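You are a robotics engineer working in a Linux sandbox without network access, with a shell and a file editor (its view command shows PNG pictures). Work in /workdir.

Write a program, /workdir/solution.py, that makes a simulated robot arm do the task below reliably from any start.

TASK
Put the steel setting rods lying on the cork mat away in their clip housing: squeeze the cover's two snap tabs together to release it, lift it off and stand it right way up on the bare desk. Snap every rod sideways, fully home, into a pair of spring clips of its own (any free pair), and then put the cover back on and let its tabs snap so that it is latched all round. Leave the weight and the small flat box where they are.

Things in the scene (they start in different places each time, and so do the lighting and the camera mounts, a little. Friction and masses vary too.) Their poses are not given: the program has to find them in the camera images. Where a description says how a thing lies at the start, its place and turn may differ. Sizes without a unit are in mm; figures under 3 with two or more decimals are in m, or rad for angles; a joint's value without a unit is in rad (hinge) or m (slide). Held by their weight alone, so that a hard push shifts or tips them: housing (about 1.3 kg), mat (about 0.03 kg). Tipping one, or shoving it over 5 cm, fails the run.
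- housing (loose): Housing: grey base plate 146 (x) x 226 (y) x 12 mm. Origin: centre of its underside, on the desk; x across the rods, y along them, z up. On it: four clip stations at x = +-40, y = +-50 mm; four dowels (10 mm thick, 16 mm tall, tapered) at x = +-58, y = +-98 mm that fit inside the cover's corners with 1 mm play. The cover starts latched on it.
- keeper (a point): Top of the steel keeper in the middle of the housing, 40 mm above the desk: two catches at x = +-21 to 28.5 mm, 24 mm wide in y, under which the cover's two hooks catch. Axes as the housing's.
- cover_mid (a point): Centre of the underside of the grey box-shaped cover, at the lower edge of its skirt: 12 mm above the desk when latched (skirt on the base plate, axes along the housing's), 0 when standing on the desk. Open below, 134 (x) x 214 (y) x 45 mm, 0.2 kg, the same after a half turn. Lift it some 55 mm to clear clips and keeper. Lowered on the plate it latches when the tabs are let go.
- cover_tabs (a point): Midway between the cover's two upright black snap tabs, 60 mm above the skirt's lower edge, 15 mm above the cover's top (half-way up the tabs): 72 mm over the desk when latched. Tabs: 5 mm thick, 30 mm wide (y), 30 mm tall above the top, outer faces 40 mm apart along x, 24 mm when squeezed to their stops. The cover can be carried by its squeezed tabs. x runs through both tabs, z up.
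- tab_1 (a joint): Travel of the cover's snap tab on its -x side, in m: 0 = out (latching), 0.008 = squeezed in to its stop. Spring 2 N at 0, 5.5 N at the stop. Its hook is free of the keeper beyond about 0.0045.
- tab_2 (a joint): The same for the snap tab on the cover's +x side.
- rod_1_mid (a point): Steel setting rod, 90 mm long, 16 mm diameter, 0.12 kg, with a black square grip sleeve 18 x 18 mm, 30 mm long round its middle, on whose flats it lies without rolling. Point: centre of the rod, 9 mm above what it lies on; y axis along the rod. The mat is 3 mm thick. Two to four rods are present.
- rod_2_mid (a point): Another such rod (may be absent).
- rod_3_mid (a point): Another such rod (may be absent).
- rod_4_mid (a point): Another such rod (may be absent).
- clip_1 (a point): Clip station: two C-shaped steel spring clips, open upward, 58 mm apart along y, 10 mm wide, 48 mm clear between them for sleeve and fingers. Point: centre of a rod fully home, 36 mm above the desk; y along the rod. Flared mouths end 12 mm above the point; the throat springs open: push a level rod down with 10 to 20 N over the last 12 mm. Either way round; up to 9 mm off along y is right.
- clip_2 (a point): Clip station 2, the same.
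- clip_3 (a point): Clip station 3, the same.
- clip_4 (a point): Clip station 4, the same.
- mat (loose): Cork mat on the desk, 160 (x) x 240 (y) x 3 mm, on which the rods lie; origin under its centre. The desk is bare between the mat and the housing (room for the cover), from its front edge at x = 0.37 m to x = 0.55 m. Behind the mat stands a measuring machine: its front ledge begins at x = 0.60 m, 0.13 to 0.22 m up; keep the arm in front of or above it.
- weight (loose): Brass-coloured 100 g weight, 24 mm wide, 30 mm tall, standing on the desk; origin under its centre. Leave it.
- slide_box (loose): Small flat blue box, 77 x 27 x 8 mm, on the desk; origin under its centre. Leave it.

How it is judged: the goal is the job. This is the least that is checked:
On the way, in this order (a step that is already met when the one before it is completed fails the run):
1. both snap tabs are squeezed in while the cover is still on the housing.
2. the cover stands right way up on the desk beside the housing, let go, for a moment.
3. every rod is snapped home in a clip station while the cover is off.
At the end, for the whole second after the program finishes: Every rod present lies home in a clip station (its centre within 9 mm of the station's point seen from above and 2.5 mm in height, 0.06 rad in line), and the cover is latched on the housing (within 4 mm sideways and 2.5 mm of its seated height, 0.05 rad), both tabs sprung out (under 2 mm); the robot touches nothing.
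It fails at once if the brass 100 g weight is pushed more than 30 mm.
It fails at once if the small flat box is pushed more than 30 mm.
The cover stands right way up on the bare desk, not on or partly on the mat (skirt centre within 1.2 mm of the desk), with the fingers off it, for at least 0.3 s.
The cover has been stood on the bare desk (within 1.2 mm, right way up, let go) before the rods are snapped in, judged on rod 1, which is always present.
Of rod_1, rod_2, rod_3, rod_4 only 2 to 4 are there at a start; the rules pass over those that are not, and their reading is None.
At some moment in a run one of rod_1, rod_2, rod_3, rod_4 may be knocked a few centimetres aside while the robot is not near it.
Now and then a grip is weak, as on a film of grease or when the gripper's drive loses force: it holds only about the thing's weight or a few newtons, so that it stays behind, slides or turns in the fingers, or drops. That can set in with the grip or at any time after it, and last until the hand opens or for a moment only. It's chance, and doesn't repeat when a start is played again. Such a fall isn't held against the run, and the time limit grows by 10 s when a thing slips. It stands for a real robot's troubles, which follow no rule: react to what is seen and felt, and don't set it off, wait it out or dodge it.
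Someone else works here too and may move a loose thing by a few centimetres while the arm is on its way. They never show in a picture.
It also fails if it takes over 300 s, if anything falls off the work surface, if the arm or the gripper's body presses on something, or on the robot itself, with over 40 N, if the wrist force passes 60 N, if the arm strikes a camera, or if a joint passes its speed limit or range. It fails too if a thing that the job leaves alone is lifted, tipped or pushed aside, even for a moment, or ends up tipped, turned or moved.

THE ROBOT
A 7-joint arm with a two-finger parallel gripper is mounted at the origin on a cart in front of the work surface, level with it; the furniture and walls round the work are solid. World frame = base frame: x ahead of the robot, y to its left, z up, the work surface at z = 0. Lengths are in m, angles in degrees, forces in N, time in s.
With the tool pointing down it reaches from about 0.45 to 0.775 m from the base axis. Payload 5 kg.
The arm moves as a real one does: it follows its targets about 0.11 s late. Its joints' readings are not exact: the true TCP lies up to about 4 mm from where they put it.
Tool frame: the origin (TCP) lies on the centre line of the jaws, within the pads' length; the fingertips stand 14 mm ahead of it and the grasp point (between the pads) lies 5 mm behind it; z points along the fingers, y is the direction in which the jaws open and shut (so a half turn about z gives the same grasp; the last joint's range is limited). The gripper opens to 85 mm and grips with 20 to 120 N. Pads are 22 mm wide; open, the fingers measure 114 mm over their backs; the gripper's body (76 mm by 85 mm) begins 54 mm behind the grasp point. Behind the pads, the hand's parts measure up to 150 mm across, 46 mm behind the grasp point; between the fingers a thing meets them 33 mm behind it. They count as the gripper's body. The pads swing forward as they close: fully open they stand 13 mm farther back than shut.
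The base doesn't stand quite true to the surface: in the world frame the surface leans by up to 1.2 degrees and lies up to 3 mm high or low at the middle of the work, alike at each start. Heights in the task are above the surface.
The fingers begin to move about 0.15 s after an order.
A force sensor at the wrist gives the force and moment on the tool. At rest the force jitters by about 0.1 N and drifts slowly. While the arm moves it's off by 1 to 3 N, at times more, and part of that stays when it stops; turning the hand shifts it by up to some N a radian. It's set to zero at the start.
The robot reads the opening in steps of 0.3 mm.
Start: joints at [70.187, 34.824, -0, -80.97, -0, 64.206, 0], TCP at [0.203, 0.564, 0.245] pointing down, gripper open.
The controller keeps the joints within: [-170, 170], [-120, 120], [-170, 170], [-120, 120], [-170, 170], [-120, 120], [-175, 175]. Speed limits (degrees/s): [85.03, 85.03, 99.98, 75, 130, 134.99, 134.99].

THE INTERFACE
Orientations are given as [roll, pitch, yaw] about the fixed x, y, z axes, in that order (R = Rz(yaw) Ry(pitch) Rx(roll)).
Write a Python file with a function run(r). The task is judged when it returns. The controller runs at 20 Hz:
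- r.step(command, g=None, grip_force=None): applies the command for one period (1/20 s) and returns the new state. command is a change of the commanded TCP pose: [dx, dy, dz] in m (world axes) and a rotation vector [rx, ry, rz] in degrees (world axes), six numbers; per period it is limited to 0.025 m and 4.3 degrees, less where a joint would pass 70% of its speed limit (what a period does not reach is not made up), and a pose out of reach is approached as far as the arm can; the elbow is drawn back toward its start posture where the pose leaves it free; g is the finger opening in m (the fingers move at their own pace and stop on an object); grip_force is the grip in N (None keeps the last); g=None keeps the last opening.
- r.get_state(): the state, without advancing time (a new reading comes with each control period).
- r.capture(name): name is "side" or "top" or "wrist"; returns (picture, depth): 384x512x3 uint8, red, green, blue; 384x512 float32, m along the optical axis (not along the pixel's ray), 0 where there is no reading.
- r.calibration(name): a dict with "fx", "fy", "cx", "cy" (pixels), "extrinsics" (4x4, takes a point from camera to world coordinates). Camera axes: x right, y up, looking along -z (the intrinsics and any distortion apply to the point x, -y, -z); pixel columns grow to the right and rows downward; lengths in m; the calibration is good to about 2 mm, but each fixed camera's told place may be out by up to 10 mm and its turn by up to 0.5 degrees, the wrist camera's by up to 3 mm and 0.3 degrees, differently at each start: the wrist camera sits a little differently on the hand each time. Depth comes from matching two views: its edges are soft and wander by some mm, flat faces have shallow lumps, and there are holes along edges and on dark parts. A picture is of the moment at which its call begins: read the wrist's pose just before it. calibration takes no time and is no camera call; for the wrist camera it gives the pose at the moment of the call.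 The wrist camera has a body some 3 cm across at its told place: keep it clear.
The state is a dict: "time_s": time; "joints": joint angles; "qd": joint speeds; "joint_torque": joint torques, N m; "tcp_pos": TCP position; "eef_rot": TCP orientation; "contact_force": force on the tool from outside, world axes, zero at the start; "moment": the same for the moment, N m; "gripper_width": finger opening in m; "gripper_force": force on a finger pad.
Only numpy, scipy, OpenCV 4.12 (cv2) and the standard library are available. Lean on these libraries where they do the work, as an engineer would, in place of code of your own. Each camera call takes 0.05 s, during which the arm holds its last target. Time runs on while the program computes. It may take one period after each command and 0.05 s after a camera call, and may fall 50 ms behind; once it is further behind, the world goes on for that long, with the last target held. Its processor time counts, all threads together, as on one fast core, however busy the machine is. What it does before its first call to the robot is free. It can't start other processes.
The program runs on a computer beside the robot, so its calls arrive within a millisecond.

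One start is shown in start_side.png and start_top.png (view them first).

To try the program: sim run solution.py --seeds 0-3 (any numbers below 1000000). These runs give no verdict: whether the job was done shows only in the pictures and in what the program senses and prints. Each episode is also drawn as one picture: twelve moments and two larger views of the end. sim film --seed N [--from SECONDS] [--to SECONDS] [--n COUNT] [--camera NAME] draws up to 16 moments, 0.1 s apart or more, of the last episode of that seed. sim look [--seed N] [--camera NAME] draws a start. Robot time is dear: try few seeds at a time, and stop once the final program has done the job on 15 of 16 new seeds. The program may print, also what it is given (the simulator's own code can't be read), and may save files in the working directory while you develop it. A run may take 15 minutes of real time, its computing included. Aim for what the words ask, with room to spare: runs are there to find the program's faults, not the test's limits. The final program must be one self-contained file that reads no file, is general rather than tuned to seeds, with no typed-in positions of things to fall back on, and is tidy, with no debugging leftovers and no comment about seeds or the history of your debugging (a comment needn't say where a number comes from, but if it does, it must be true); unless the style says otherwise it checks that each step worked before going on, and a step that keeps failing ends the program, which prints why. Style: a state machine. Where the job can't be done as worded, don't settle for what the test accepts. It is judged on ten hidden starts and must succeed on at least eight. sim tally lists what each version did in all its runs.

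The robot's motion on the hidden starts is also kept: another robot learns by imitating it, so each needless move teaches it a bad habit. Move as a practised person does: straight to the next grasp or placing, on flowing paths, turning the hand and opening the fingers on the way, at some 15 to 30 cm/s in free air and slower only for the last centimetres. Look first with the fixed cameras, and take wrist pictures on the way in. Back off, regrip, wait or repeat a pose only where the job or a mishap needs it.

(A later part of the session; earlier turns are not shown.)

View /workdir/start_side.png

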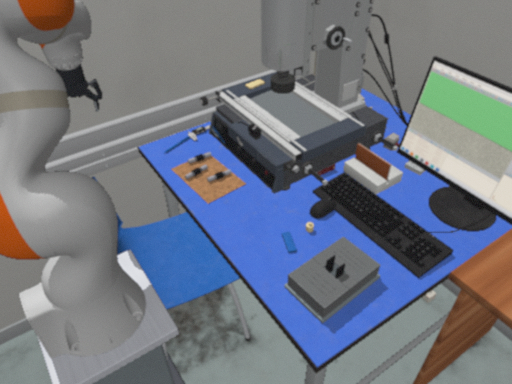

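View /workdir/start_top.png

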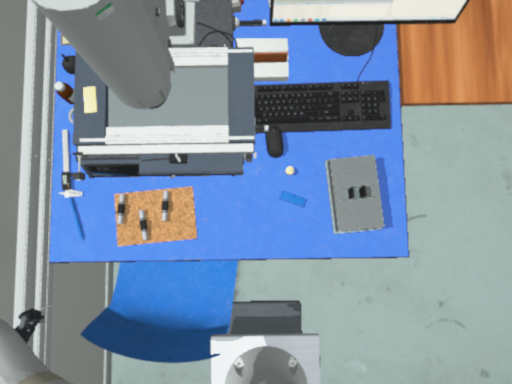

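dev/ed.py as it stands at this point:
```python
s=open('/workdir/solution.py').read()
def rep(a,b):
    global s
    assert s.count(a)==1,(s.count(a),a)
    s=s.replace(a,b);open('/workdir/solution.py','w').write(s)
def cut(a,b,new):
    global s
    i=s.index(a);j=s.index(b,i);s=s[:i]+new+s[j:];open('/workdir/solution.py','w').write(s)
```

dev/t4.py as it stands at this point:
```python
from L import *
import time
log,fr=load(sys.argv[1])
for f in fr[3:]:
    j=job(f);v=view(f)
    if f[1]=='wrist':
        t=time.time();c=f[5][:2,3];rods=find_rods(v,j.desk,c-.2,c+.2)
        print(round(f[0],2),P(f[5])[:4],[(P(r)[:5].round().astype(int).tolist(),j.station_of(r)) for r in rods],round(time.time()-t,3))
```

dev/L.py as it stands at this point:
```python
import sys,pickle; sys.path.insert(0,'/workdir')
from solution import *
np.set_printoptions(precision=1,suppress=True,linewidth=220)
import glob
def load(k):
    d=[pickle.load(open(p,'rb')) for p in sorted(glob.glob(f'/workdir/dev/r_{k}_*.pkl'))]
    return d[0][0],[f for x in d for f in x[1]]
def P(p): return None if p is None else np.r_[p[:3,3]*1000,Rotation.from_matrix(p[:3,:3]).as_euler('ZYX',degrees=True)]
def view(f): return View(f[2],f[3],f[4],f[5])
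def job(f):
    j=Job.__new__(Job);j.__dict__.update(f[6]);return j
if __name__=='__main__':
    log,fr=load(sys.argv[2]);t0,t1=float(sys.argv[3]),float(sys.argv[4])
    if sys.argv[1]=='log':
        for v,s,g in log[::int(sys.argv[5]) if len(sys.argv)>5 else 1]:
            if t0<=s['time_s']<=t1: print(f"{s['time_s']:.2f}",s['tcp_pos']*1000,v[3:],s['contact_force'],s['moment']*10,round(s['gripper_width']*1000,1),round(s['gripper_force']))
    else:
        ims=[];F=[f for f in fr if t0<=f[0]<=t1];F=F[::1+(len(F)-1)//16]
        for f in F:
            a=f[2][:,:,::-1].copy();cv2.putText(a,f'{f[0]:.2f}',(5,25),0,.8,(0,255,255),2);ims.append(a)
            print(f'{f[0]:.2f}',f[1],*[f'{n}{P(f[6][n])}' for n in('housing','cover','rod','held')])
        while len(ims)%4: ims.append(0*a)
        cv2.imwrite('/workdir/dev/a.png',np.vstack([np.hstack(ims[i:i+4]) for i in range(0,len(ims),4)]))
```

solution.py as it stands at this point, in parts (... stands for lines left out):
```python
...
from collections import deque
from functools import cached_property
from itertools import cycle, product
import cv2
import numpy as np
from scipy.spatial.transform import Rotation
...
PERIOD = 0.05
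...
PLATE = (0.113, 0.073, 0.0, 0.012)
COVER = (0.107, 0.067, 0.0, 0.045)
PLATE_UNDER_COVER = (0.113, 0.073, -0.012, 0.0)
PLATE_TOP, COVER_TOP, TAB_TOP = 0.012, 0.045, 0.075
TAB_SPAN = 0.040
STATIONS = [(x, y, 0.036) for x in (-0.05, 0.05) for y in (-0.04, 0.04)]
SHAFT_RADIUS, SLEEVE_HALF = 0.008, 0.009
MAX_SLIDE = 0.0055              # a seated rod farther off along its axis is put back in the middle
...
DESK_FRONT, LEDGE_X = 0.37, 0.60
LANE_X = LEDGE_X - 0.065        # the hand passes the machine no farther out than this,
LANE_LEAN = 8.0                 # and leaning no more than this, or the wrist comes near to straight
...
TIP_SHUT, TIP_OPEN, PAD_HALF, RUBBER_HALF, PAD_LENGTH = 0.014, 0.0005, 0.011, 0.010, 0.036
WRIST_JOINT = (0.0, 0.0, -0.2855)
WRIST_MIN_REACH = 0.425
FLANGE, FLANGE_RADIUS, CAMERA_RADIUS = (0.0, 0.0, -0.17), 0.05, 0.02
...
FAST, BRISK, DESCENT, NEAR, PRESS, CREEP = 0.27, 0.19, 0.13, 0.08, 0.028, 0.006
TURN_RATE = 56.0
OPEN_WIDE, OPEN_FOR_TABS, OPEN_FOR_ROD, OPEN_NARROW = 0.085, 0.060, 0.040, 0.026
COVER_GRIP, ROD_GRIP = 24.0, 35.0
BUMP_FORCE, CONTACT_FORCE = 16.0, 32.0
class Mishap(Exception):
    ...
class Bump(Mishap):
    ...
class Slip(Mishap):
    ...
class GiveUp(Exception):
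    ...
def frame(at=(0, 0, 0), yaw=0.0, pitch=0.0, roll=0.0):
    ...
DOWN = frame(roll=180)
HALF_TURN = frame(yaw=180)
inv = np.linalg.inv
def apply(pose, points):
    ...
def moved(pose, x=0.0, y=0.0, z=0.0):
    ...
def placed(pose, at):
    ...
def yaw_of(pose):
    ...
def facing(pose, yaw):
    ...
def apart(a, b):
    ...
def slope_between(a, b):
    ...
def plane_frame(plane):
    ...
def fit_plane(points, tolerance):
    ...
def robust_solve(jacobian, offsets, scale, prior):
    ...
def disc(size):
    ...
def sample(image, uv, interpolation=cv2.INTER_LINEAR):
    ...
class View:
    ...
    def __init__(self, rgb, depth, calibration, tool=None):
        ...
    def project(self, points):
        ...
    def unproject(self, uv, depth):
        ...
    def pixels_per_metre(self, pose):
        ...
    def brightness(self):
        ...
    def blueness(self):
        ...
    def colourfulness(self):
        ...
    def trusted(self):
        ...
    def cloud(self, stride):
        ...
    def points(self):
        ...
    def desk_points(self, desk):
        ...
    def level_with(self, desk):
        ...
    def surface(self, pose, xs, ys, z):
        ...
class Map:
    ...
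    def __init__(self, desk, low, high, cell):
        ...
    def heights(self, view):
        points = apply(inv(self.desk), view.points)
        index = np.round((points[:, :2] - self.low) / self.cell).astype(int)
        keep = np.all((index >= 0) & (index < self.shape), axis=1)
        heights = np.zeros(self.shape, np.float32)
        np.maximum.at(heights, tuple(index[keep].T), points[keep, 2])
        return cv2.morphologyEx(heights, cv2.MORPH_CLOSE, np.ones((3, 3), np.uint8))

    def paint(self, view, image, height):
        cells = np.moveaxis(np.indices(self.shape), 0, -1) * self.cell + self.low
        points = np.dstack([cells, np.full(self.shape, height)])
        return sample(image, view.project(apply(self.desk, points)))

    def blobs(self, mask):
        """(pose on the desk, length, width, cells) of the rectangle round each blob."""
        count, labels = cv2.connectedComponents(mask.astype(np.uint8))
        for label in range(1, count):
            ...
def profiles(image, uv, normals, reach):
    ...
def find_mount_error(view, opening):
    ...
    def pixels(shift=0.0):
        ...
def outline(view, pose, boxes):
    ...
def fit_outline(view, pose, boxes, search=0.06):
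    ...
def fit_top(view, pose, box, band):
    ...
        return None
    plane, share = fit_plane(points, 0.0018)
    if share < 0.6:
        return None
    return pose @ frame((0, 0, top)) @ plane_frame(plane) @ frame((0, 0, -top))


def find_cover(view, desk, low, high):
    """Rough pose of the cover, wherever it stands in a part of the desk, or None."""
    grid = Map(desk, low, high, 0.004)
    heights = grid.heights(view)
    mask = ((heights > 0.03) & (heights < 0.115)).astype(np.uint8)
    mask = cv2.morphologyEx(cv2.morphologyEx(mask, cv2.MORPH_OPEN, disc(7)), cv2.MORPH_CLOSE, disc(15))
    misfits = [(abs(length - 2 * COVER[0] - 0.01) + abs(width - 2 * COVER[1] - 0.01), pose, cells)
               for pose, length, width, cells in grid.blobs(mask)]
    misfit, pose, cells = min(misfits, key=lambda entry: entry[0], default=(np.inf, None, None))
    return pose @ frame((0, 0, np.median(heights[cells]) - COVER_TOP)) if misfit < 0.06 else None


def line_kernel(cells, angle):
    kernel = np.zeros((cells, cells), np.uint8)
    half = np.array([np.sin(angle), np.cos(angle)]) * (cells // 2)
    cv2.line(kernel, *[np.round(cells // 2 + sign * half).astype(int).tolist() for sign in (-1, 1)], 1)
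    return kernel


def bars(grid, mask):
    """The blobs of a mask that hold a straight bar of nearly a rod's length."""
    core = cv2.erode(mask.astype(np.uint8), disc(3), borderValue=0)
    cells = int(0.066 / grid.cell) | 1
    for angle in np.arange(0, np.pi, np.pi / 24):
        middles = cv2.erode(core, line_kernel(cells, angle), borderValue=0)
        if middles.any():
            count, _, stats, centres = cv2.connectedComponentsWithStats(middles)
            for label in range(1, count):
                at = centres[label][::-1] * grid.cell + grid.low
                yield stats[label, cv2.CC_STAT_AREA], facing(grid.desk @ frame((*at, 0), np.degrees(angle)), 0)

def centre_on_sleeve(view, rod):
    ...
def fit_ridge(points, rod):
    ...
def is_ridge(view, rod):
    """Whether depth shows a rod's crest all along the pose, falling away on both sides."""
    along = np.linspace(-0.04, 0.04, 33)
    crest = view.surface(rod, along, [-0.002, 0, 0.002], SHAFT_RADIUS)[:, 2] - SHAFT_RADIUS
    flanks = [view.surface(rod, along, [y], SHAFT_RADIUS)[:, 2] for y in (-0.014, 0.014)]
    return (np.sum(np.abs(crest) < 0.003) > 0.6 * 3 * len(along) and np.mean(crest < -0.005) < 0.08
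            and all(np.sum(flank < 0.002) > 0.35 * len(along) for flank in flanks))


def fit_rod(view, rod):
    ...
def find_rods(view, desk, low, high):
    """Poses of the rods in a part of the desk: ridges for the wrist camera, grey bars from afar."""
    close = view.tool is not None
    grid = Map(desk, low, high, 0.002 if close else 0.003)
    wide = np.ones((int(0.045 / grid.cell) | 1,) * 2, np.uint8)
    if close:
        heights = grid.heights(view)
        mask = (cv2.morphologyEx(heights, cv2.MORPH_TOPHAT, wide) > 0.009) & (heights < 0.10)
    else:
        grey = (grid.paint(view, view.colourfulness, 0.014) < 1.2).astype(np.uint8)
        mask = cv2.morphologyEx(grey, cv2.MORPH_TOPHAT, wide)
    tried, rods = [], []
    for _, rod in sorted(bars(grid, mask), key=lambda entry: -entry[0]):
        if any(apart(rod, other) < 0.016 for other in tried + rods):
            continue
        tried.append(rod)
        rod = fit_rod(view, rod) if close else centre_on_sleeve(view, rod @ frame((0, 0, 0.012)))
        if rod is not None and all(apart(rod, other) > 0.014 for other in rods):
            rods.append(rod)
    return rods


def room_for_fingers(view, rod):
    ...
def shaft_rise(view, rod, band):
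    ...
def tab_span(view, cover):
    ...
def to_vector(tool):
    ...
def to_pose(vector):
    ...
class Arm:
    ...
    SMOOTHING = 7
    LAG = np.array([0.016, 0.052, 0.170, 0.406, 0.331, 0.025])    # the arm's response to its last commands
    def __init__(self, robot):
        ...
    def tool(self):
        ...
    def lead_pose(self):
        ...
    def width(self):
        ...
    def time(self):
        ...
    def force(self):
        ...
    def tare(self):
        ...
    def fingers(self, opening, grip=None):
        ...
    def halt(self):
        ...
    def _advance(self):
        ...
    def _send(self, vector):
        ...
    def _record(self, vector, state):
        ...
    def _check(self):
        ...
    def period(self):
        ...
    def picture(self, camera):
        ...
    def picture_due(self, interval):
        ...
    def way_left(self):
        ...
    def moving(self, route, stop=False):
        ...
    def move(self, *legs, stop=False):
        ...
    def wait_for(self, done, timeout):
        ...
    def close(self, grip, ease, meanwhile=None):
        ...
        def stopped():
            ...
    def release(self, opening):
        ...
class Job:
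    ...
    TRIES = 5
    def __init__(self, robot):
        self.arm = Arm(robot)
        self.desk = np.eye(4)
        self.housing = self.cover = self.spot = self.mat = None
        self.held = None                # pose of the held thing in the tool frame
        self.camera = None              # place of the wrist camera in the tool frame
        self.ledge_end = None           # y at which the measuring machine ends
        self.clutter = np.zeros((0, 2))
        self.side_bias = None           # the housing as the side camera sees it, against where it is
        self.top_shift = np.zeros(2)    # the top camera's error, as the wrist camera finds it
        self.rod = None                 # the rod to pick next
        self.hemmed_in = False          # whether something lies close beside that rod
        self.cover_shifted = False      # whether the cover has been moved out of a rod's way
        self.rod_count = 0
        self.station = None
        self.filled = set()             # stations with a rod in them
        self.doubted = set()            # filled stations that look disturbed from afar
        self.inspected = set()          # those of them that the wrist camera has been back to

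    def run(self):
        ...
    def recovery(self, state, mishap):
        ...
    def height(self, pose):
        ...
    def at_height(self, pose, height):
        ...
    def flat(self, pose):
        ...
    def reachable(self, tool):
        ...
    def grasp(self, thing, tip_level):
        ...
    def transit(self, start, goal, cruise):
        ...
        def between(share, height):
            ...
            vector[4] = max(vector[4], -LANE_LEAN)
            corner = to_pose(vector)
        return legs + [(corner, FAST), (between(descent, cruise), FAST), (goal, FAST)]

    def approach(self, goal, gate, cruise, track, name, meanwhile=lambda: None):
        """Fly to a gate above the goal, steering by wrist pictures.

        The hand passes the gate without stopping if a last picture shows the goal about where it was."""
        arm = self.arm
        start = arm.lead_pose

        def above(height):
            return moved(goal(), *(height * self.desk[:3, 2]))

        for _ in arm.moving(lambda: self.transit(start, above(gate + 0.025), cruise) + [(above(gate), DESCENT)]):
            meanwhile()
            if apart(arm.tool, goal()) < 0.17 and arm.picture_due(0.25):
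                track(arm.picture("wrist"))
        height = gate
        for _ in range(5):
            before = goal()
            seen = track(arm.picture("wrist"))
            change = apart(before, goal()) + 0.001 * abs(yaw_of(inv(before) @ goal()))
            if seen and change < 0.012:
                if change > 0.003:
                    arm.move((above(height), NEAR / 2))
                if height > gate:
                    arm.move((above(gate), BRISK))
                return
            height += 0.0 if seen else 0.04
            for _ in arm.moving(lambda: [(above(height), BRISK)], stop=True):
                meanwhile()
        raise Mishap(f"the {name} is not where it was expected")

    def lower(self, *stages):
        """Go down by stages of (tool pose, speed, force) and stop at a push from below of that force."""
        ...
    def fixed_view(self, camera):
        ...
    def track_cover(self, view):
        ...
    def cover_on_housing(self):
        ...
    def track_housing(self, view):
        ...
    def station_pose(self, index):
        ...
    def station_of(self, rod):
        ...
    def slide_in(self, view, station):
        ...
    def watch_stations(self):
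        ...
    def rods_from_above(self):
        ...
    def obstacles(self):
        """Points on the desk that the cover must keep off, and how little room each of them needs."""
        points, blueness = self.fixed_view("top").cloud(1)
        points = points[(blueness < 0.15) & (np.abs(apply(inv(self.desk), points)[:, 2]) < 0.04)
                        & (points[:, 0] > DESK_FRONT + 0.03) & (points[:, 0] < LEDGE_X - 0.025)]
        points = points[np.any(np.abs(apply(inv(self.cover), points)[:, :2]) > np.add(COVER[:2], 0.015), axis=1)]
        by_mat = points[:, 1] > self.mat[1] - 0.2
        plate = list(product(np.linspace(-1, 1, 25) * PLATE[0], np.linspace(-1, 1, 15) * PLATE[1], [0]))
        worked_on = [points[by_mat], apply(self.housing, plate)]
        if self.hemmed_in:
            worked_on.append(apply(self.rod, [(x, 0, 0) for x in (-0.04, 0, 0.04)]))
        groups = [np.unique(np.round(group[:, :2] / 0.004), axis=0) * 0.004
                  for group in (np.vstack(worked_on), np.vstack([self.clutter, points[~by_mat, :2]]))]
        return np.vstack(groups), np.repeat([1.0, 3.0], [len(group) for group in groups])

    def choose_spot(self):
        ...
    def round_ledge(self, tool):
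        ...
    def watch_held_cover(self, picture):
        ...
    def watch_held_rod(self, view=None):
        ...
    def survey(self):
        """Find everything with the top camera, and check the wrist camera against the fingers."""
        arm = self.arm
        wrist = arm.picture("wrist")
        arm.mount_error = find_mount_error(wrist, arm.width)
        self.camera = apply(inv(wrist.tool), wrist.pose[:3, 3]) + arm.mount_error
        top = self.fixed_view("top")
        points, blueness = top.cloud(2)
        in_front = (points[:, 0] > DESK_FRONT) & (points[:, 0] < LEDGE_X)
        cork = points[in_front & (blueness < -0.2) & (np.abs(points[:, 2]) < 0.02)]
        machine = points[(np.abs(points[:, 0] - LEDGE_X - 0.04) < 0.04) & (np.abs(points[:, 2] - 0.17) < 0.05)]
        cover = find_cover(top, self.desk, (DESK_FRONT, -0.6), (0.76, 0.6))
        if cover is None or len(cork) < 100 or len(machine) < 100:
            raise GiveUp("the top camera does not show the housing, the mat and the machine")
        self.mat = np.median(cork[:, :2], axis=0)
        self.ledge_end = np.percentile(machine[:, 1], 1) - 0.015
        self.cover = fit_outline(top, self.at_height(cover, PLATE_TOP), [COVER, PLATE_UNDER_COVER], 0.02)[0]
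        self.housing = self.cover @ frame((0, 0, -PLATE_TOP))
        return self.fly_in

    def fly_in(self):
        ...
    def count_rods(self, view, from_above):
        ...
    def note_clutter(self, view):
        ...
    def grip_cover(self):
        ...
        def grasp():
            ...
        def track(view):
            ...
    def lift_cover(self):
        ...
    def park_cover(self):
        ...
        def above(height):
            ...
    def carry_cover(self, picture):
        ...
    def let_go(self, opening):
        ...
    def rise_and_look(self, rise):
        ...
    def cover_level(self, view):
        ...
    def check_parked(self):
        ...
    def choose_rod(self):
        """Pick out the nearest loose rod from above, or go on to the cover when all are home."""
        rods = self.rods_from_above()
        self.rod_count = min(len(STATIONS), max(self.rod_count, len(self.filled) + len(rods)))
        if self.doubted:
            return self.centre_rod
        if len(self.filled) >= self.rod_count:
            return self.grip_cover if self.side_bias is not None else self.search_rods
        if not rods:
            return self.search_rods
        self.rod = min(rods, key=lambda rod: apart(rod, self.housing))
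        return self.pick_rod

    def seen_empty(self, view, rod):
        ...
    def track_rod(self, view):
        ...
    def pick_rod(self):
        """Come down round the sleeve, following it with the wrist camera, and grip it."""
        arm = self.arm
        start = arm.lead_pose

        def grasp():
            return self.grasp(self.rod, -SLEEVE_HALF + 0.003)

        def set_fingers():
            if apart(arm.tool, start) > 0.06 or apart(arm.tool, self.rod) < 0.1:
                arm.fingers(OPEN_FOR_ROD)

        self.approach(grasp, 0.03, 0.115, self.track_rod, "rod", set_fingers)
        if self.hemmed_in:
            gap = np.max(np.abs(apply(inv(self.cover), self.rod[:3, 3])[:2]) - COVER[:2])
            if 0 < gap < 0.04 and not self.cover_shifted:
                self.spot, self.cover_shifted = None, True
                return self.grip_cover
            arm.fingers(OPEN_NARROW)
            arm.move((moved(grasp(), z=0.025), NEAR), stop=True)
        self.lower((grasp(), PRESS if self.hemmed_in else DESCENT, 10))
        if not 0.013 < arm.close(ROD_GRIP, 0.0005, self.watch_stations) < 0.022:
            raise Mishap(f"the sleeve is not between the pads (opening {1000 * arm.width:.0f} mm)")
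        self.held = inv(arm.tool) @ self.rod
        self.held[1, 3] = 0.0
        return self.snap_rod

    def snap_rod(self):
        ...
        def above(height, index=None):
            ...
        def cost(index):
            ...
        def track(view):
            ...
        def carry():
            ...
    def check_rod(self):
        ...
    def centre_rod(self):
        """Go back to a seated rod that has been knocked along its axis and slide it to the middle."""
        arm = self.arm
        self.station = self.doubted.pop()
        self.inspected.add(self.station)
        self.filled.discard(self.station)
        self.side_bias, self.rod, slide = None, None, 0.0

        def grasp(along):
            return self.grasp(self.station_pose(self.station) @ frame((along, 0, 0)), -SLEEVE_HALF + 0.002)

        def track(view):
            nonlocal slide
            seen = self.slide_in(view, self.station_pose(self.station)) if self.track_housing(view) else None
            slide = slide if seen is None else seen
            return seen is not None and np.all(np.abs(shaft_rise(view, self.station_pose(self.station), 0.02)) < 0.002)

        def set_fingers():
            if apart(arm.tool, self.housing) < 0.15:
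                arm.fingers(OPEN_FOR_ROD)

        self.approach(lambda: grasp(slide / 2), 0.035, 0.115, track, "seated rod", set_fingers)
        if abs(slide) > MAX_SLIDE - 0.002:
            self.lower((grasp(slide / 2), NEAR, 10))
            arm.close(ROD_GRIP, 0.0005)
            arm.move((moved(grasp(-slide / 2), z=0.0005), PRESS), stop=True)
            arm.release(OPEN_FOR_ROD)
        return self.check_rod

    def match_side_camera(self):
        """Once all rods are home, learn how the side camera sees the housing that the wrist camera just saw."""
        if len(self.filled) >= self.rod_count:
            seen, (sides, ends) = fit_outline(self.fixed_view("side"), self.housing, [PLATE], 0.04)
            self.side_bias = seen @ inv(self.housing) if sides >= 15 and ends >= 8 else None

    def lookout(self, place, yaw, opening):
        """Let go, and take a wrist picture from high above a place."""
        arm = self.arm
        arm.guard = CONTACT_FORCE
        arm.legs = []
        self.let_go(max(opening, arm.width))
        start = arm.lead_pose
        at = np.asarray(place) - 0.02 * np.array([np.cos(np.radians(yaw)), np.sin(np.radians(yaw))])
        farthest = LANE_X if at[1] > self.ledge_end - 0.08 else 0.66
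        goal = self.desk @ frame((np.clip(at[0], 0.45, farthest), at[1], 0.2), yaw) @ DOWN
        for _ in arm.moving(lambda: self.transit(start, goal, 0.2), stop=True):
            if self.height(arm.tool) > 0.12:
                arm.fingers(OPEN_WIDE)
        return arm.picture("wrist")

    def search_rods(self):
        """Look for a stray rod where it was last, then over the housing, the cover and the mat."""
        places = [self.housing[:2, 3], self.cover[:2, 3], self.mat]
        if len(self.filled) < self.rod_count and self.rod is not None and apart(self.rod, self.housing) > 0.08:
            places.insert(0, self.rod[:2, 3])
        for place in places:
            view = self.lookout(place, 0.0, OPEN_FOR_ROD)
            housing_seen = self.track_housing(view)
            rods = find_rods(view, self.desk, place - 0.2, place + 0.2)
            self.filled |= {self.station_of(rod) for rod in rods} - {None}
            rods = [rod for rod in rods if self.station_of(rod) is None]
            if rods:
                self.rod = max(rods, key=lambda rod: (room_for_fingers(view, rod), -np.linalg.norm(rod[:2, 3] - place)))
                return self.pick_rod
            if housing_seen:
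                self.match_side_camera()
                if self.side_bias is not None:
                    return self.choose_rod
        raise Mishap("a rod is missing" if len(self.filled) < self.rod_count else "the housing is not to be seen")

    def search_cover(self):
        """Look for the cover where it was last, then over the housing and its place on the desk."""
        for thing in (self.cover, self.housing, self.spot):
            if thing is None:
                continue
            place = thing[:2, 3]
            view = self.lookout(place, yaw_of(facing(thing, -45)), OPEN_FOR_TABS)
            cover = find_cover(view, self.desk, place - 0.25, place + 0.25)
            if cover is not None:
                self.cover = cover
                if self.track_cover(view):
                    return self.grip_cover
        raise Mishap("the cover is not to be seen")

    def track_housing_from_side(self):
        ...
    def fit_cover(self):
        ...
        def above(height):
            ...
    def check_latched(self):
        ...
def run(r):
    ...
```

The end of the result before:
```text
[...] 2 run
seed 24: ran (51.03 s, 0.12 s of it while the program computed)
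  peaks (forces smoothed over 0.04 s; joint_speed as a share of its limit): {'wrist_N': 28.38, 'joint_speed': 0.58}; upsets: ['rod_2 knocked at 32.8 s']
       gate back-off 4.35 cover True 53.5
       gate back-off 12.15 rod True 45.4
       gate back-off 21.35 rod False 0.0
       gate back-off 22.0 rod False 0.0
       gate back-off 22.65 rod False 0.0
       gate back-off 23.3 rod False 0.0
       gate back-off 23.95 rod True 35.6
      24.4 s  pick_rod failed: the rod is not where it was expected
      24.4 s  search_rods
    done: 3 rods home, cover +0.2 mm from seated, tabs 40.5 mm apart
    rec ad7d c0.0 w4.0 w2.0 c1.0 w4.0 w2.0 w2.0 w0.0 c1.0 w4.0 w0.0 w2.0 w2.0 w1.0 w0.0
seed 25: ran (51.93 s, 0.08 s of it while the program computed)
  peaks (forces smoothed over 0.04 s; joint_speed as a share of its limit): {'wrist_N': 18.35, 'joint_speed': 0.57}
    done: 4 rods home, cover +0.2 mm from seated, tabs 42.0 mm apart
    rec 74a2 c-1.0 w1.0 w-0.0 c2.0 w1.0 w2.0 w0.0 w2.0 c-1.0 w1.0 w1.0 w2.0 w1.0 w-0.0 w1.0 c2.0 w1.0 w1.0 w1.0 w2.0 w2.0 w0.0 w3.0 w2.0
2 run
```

```bash
cd /workdir/dev; cat > m.py <<'E'
from L import *
ims=[]
for spec in sys.argv[1:]:
    k,*ts=spec.split(',');log,fr=load(k)
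    for t in ts:
        f=min([f for f in fr if f[1]=='wrist'],key=lambda f:abs(f[0]-float(t)))
        a=f[2][:,:,::-1].copy();cv2.putText(a,f'{k} {f[0]:.2f}',(5,25),0,.8,(0,255,255),2);ims.append(a)
        print(k,f'{f[0]:.2f}',P(f[5])[:5],*[f'{n}{P(f[6][n])}' for n in('cover','rod')])
while len(ims)%4: ims.append(0*a)
cv2.imwrite('a.png',np.vstack([np.hstack(ims[i:i+4]) for i in range(0,len(ims),4)]))
E
python3 m.py f74b,15,16.3,19,33,42,43 1aa0,15.3,16.3,18,27.5,29,30.6 594d,56.3,57.5 ad7d,21.35,22,22.65,23.3 af0b,48,50; python3 L.py log f74b 16 17.4 2; python3 - <<'E'
from L import *
log,fr=load('af0b')
for v,s,g in log:
    if np.linalg.norm(s['contact_force'])>25: print(s['time_s'],s['tcp_pos']*1000,s['contact_force'],s['gripper_width'])
E
```

View /workdir/dev/a.png

```text
f74b 15.57 [458.8 -61.6 200.6   0.    0.2] cover[454.  -19.    0.2 -90.   -0.5  -0.3] rod[477.7 -62.3 106.6  -2.7   0.3  -0.5]
f74b 16.27 [486.6 -33.6 128.3  22.5  -1.5] cover[454.  -19.    0.2 -90.   -0.5  -0.3] rod[545.6  23.    7.4  69.4   0.6   0.1]
f74b 17.12 [542.5  20.   69.4  67.1  -3.7] cover[454.  -19.    0.2 -90.   -0.5  -0.3] rod[545.3  22.8   7.6  69.7   0.6   0.1]
f74b 33.25 [ 463.2 -221.3   50.8    0.8    0.1] cover[444.1 -59.    0.7 -90.   -0.5  -0.3] rod[ 463.4 -206.3   99.     0.5    0.2   -0.5]
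f74b 42.15 [ 494.4 -260.8  202.     0.1    0. ] cover[444.1 -59.    0.7 -90.   -0.5  -0.3] rod[ 470.3 -279.1  102.7    5.5    0.4   -0.5]
f74b 43.35 [451.4 -58.7 200.6   0.    0.3] cover[444.1 -59.    0.7 -90.   -0.5  -0.3] rod[ 470.3 -279.1  102.7    5.5    0.4   -0.5]
1aa0 15.66 [485.9 -61.5 201.6  -0.    0.1] cover[454.6 -15.5   0.1 -89.9  -0.6  -0.1] rod[504.7 -62.  107.9  -5.8   0.   -0.6]
1aa0 16.91 [ 538.2 -277.9  203.8    0.1    0.1] cover[454.6 -15.5   0.1 -89.9  -0.6  -0.1] rod[504.7 -62.  107.9  -5.8   0.   -0.6]
1aa0 18.36 [451.5 -16.  201.    0.1   0.1] cover[454.6 -15.5   0.1 -89.9  -0.6  -0.1] rod[504.7 -62.  107.9  -5.8   0.   -0.6]
1aa0 27.66 [ 538.3 -278.8  203.8   -0.3    0.1] cover[454.6 -15.5   0.1 -89.9  -0.6  -0.1] rod[ 517.7 -214.2  100.1  -13.7   -0.1   -0.7]
1aa0 29.11 [451.5 -15.9 201.1   0.1   0.1] cover[454.6 -15.5   0.1 -89.9  -0.6  -0.1] rod[ 517.7 -214.2  100.1  -13.7   -0.1   -0.7]
1aa0 30.71 [491.5 301.1 197.3   0.1   0.1] cover[454.6 -15.5   0.1 -89.9  -0.6  -0.1] rod[ 517.7 -214.2  100.1  -13.7   -0.1   -0.7]
594d 56.20 [ 523.1 -123.6  201.3  -43.    -0.3] cover[ 536.2 -138.7   81.4  -43.3   -0.1   -0.6] rod[ 619.  -281.4   98.7  -13.    -0.    -0.7]
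594d 57.15 [ 562.1 -237.   202.2  -13.8    0. ] cover[ 536.2 -138.7   81.4  -43.3   -0.1   -0.6] rod[ 619.  -281.4   98.7  -13.    -0.    -0.7]
ad7d 21.35 [541.  204.9  74.7  -8.9 -15.6] cover[464.1 -68.    0.4 -90.   -0.4  -0. ] rod[543.4 213.8   9.4  -9.3  -0.   -0.5]
ad7d 22.00 [541.8 214.3  89.1  -9.1 -15.9] cover[464.1 -68.    0.4 -90.   -0.4  -0. ] rod[543.4 213.8   9.4  -9.3  -0.   -0.5]
ad7d 22.65 [541.8 214.7 129.   -9.1 -15.9] cover[464.1 -68.    0.4 -90.   -0.4  -0. ] rod[543.4 213.8   9.4  -9.3  -0.   -0.5]
ad7d 23.30 [541.8 215.  169.1  -9.1 -15.9] cover[464.1 -68.    0.4 -90.   -0.4  -0. ] rod[543.4 213.8   9.4  -9.3  -0.   -0.5]
af0b 48.10 [ 493.6 -107.1  200.6  -36.5   -1.8] cover[ 516.6 -134.6   30.1  -25.1   -7.7  -14.3] rod[ 606.7 -255.9   97.3    5.7    0.4   -0.5]
af0b 50.20 [ 515.2 -116.7  123.3  -25.3   -7.5] cover[ 516.  -134.7   55.   -25.1   -7.6  -14.4] rod[ 606.7 -255.9   97.3    5.7    0.4   -0.5]
16.07 [476.3 -44.  152.3] [19.5 -1.2 -0.3] [ 0.5  1.2 -2.3] [ 0.1 -0.   0.4] 85.0 0
16.17 [483.2 -37.  135.1] [25.1 -1.7 -0.3] [ 1.7  0.4 -2.6] [-0.1  0.1  0.4] 85.0 0
16.32 [493.6 -26.8 119.2] [33.5 -2.5 -0.2] [-0.4 -0.6 -0.2] [-0.3  0.5  0.3] 72.9 0
16.42 [500.5 -20.2 115.7] [39.1 -2.9 -0.2] [ 1.7 -1.2 -0.4] [-0.3  0.3  0.2] 58.5 0
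16.52 [507.7 -13.3 113.8] [44.6 -3.4 -0.1] [ 1.1 -0.5  1.3] [-0.4  0.3  0.2] 43.3 0
16.67 [518.4  -3.2 107.3] [53.  -4.  -0.1] [1.  0.2 1. ] [-0.7  0.7  0.1] 39.9 0
16.77 [525.2   3.2  99.9] [58.6 -4.1 -0. ] [0.1 0.5 0.2] [-0.7  0.4  0.2] 39.9 0
16.87 [532.2  10.1  90.3] [63.7 -3.9  0. ] [ 0.5 -0.4 -0.5] [-0.7  0.3  0. ] 39.9 0
16.97 [538.3  15.9  80.3] [67.3 -3.7  0.1] [ 1.3 -1.   0.3] [-0.6  0.1  0.1] 39.9 0
17.07 [542.5  20.   69.4] [69.5 -3.4  0.1] [0.2 0.1 1.7] [-0.4  0.1  0. ] 39.9 0
17.22 [545.1  22.7  56.3] [69.7 -3.4  0.1] [-4.5 -1.1 43.9] [ 4.5 18.9  0.9] 39.9 23
17.32 [546.2  22.5  55.8] [69.4 -3.5  0.1] [ 5.5 -0.9 11.3] [ 0.1 -5.9 -0.6] 45.9 5
52.35 [448.6   9.3  63.8] [-3.8  0.7 31. ] 0.020950999999999997
61.7 [ 555.5 -234.5   92.2] [-5.7  4.2 42.8] 0.019516
61.75 [ 555.9 -234.6   91.9] [-14.3   7.3  69.6] 0.019516
61.8 [ 555.9 -234.5   92.4] [-7.6  3.3 28.1] 0.019516
```

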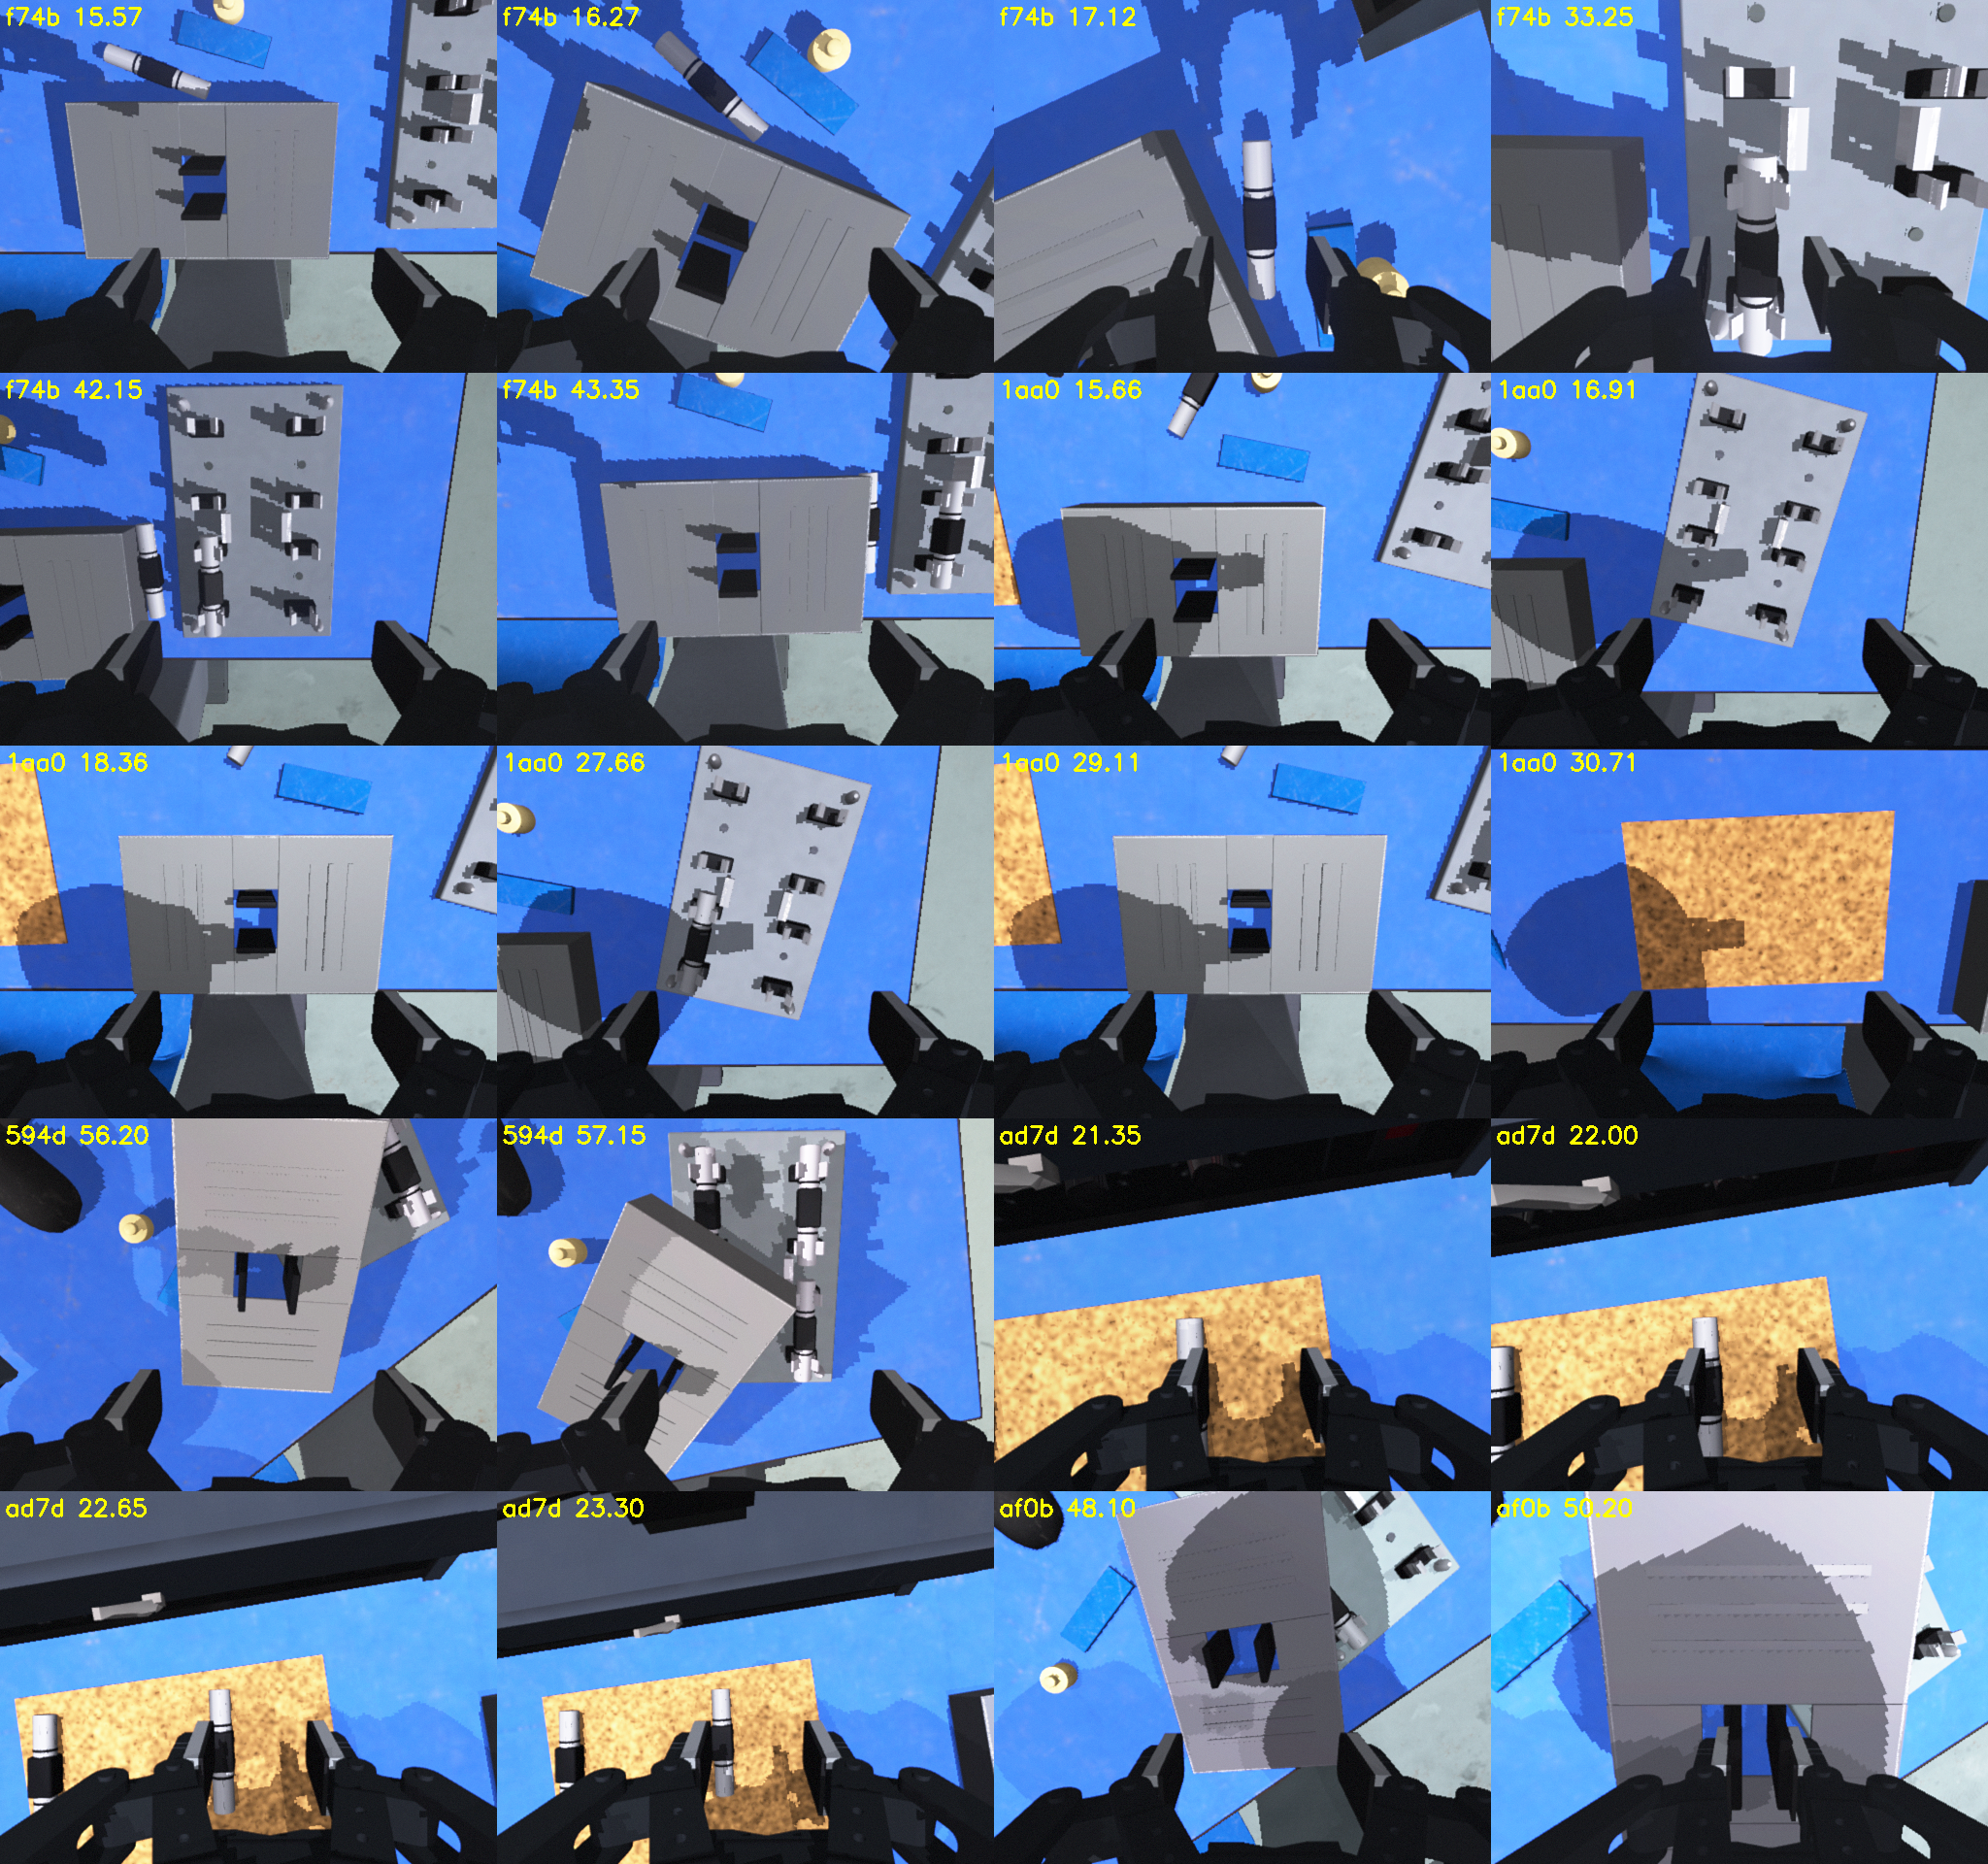

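```bash
cd /workdir/dev; python3 - <<'E'
from ed import *
cut("def find_cover(","def line_kernel",'''def find_cover(view, desk, low, high):
    """Rough pose of the cover, level or tilted, in a part of the desk, or None."""
    grid = Map(desk, low, high, 0.004)
    heights = grid.heights(view)
    raised = ((heights > 0.03) & (heights < 0.125)).astype(np.uint8)
    raised = cv2.morphologyEx(cv2.morphologyEx(raised, cv2.MORPH_OPEN, disc(9)), cv2.MORPH_CLOSE, disc(15))
    places = grid.places()
    tolerance = 0.003 if view.tool is not None else 0.01
    best, least = None, 0.06
    for _, length, width, cells in grid.blobs(raised):
        if length < 0.15 or width < 0.1:
            continue
        inner = cv2.erode(cells.astype(np.uint8), disc(7)) > 0
        plane, _ = fit_plane(np.c_[places[inner], heights[inner]], tolerance)
        top = (cells & (np.abs(heights - places @ plane[:2] - plane[2]) < tolerance)).astype(np.uint8)
        top = cv2.morphologyEx(cv2.morphologyEx(top, cv2.MORPH_OPEN, disc(5)), cv2.MORPH_CLOSE, disc(15))
        for pose, length, width, _ in grid.blobs(top):
            misfit = abs(length - 2 * COVER[0]) + abs(width - 2 * COVER[1])
            if misfit < least:
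                x, y, _ = apply(inv(desk), pose[:3, 3])
                face = placed(plane_frame(plane), (x, y, plane @ (x, y, 1))) @ frame(yaw=yaw_of(pose))
                best, least = desk @ face @ frame((0, 0, -COVER_TOP)), misfit
    return best


''')
rep('''    def paint(self, view, image, height):
        cells = np.moveaxis(np.indices(self.shape), 0, -1) * self.cell + self.low
        points = np.dstack([cells, np.full(self.shape, height)])
''','''    def places(self):
        return np.moveaxis(np.indices(self.shape), 0, -1) * self.cell + self.low

    def paint(self, view, image, height):
        points = np.dstack([self.places(), np.full(self.shape, height)])
''')
rep("self.cover = fit_outline(top, self.at_height(cover, PLATE_TOP), [COVER, PLATE_UNDER_COVER], 0.02)[0]","cover = self.at_height(self.flat(cover), PLATE_TOP)\n        self.cover = fit_outline(top, cover, [COVER, PLATE_UNDER_COVER], 0.02)[0]")
rep("falling away on both sides","and nothing at that height on either side")
rep("np.sum(flank < 0.002) > 0.35","np.sum(np.abs(flank - SHAFT_RADIUS) > 0.006) > 0.35")
rep('''        mask = (cv2.morphologyEx(heights, cv2.MORPH_TOPHAT, wide) > 0.009) & (heights < 0.10)
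''','''        ridges = (cv2.morphologyEx(heights, cv2.MORPH_TOPHAT, wide) > 0.009) & (heights < 0.10)
        mask = ridges | ((heights > 0.0145) & (heights < 0.021))
''')
cut("        height = gate\n        for _ in range(5):","        raise Mishap(f\"the {name}",'''        height = gate
        for _ in range(6):
            before = goal()
            seen = track(arm.picture("wrist"))
            change = apart(before, goal()) + 0.001 * abs(yaw_of(inv(before) @ goal()))
            if seen and height == gate and change < 0.012:
                if change > 0.003:
                    arm.move((above(gate), NEAR / 2))
                return
            if seen:
                legs, height = [(above(height + 0.01), BRISK), (above(gate), BRISK)], gate
            else:
                height += 0.04
                legs = [(above(height) @ frame((-0.045, 0, 0)), BRISK)]
                legs[0] = (self.at_height(legs[0][0], self.height(above(height))), BRISK)
            for _ in arm.moving(lambda: legs, stop=True):
                meanwhile()
''')
rep('''                legs = [(above(height) @ frame((-0.045, 0, 0)), BRISK)]
                legs[0] = (self.at_height(legs[0][0], self.height(above(height))), BRISK)
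''','''                legs = [(moved(above(height), *(-0.045 * goal()[:2, 0])), BRISK)]
''')
rep("shows the goal about where it was.\"\"\"","shows the goal about where it was.\n        If the picture does not show it, the hand draws up and back, so that the fingers hide less.\"\"\"")
cut('''        self.approach(grasp, 0.03, 0.115, self.track_rod''',"            arm.fingers(OPEN_NARROW)",'''        def gap_to(thing, box):
            return np.max(np.abs(apply(inv(thing), self.rod[:3, 3])[:2]) - box[:2])

        clear = TAB_TOP if gap_to(self.cover, COVER) < 0.05 else 0.05 if gap_to(self.housing, PLATE) < 0.05 else 0.0
        self.approach(grasp, max(0.03, clear + 0.015 - self.height(self.rod)), 0.115, self.track_rod, "rod", set_fingers)
        if self.hemmed_in:
            if 0 < gap_to(self.cover, COVER) < 0.04 and self.cover_moves < self.TRIES:
                self.spot, self.cover_moves = None, self.cover_moves + 1
                return self.grip_cover
''')
rep("            arm.move((moved(grasp(), z=0.025), NEAR), stop=True)\n        self.lower((grasp(), PRESS if self.hemmed_in else DESCENT, 10))\n","            arm.wait_for(lambda: arm.width < OPEN_NARROW + 0.002, 1.0)\n        self.lower((grasp(), PRESS if self.hemmed_in else DESCENT, 10))\n        self.hemmed_in = False\n")
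rep("        self.cover_shifted = False      # whether the cover has been moved out of a rod's way\n","        self.cover_moves = 0            # how often the cover has been moved out of a rod's way\n")
rep("        if self.doubted:\n            return self.centre_rod\n","        if self.hemmed_in:\n            return self.pick_rod\n        if self.doubted:\n            return self.centre_rod\n")
rep("        self.side_bias, self.rod, slide = None, None, 0.0","        self.side_bias, self.rod, slide = None, None, 0.0")
rep("def lookout(self, place, yaw, opening):","def lookout(self, place, height, yaw, opening):")
cut("        at = np.asarray(place) - 0.02","            if self.height(arm.tool) > 0.12",'''        farthest = LANE_X if place[1] > self.ledge_end - 0.08 and height < 0.24 else 0.66
        goal = self.desk @ frame((np.clip(place[0], 0.45, farthest), place[1], height), yaw) @ DOWN
        for _ in arm.moving(lambda: self.transit(start, goal, height), stop=True):
''')
rep("farthest = LANE_X if place[1] > self.ledge_end - 0.08 and height < 0.24 else 0.66","farthest = LANE_X if place[1] > self.ledge_end - 0.08 else 0.66")
cut('''        """Look for a stray rod''',"            housing_seen",'''        """Look for a stray rod where it was last, then over the whole work area."""
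        self.hemmed_in = False
        places = [self.housing[:2, 3], np.array([LEDGE_X + 0.03, self.ledge_end - 0.1]), self.cover[:2, 3],
                  self.mat - (0, 0.08), self.mat + (0, 0.08)]
        if len(self.filled) < self.rod_count and self.rod is not None and apart(self.rod, self.housing) > 0.08:
            places.insert(0, self.rod[:2, 3])
        for place in places:
            view = self.lookout(place, 0.21, 0.0, OPEN_FOR_ROD)
''')
rep("self.lookout(place, yaw_of(facing(thing, -45)), OPEN_FOR_TABS)","self.lookout(place, 0.27, yaw_of(facing(thing, -45)), OPEN_FOR_TABS)")
rep("        places = [self.housing[:2, 3], np","        places = [self.housing[:2, 3], np")
E
python3 - <<'E'
from L import *
import time
for k,ts in(('594d',(56.2,57.15)),('af0b',(7.5,12,48.1)),('f74b',(19,))):
    log,fr=load(k)
    for t in ts:
        f=min([f for f in fr if f[1]=='wrist'],key=lambda f:abs(f[0]-t));j=job(f);v=view(f);p=f[5][:2,3]
        c=find_cover(v,j.desk,p-.25,p+.25);print(k,f[0],P(c),end=' ')
        if c is not None: j.cover=c;print(j.track_cover(v),P(j.cover))
log,fr=load('f74b')
for f in fr:
    if f[1]=='wrist' and 40.9<f[0]<45: j=job(f);p=f[5][:2,3];print(f[0],[P(r) for r in find_rods(view(f),j.desk,p-.2,p+.2)])
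for k in range(8):
    d=pickle.load(open(f'g{k}.pkl','rb'));t=View(*d['top']);t.level_with(np.eye(4));t0=time.time();print(P(find_cover(t,np.eye(4),(.37,-.6),(.76,.6))),time.time()-t0)
E
python3 t4.py 99eb | awk '{print}' | cut -c1-220 | grep None | awk '$3<0 || $4<0' | head -30
```

```text
594d 56.2 [ 542.2 -152.9   24.5  -46.6  -12.6   -0.7] True [ 541.9 -152.4   23.2  -46.1  -12.4   -0.8]
594d 57.15 [ 542.7 -153.9   24.3  -45.5  -12.7   -1. ] True [ 541.5 -152.4   23.   -46.   -12.5   -0.9]
af0b 7.6 [ 548.5 -216.5   30.5    0.    -1.6  -16.3] True [ 547.9 -214.4   28.5   -0.7   -1.7  -16.3]
af0b 12.4 [457.3 -13.9   1.1 -78.7  -0.8  -0.3] True [457.2 -14.3  -0.2 -78.7  -0.5  -0.1]
af0b 48.1 [ 517.1 -134.8   31.6  -24.3   -7.6  -14.5] True [ 516.6 -134.6   30.2  -25.1   -7.7  -14.4]
f74b 17.1167 None 42.15 [array([ 462.4, -221.4,   38.1,    0.8,    0.1,   -0.5]), array([ 468.8, -160.7,   10.3,    4. ,    0.6,   -0.5])]
43.35 [array([ 464.5, -219.6,   37.7,   -0.4,   -0.2,   -0.5])]
[ 559.3 -302.    14.8  -18.4   -0.     1.4] 0.023422956466674805
[ 552.9 -295.6   14.6  -15.9   -0.3    0.8] 0.02303290367126465
[ 573.  -222.    15.3   17.1    0.1   -0.9] 0.022913694381713867
[ 534.  -271.5   14.5    1.8    1.2    0.6] 0.0227508544921875
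[ 545.1 -283.5   14.8  -15.9    0.2    0.7] 0.024224042892456055
[ 583.  -281.8   16.3   -8.1   -0.1    1.1] 0.02343130111694336
[ 594.9 -248.6   15.5  -10.2   -0.    -0.2] 0.023677349090576172
[ 573.1 -290.    15.2   -3.4    0.    -0.2] 0.024391651153564453
14.42 [ 474.2 -101.4  116.8    7. ] [([420, -24, 38, -57, 0], None)] 0.05
32.92 [ 574.6 -161.9  116.9   11. ] [([549, -296, 8, -81, -1], None)] 0.022
```

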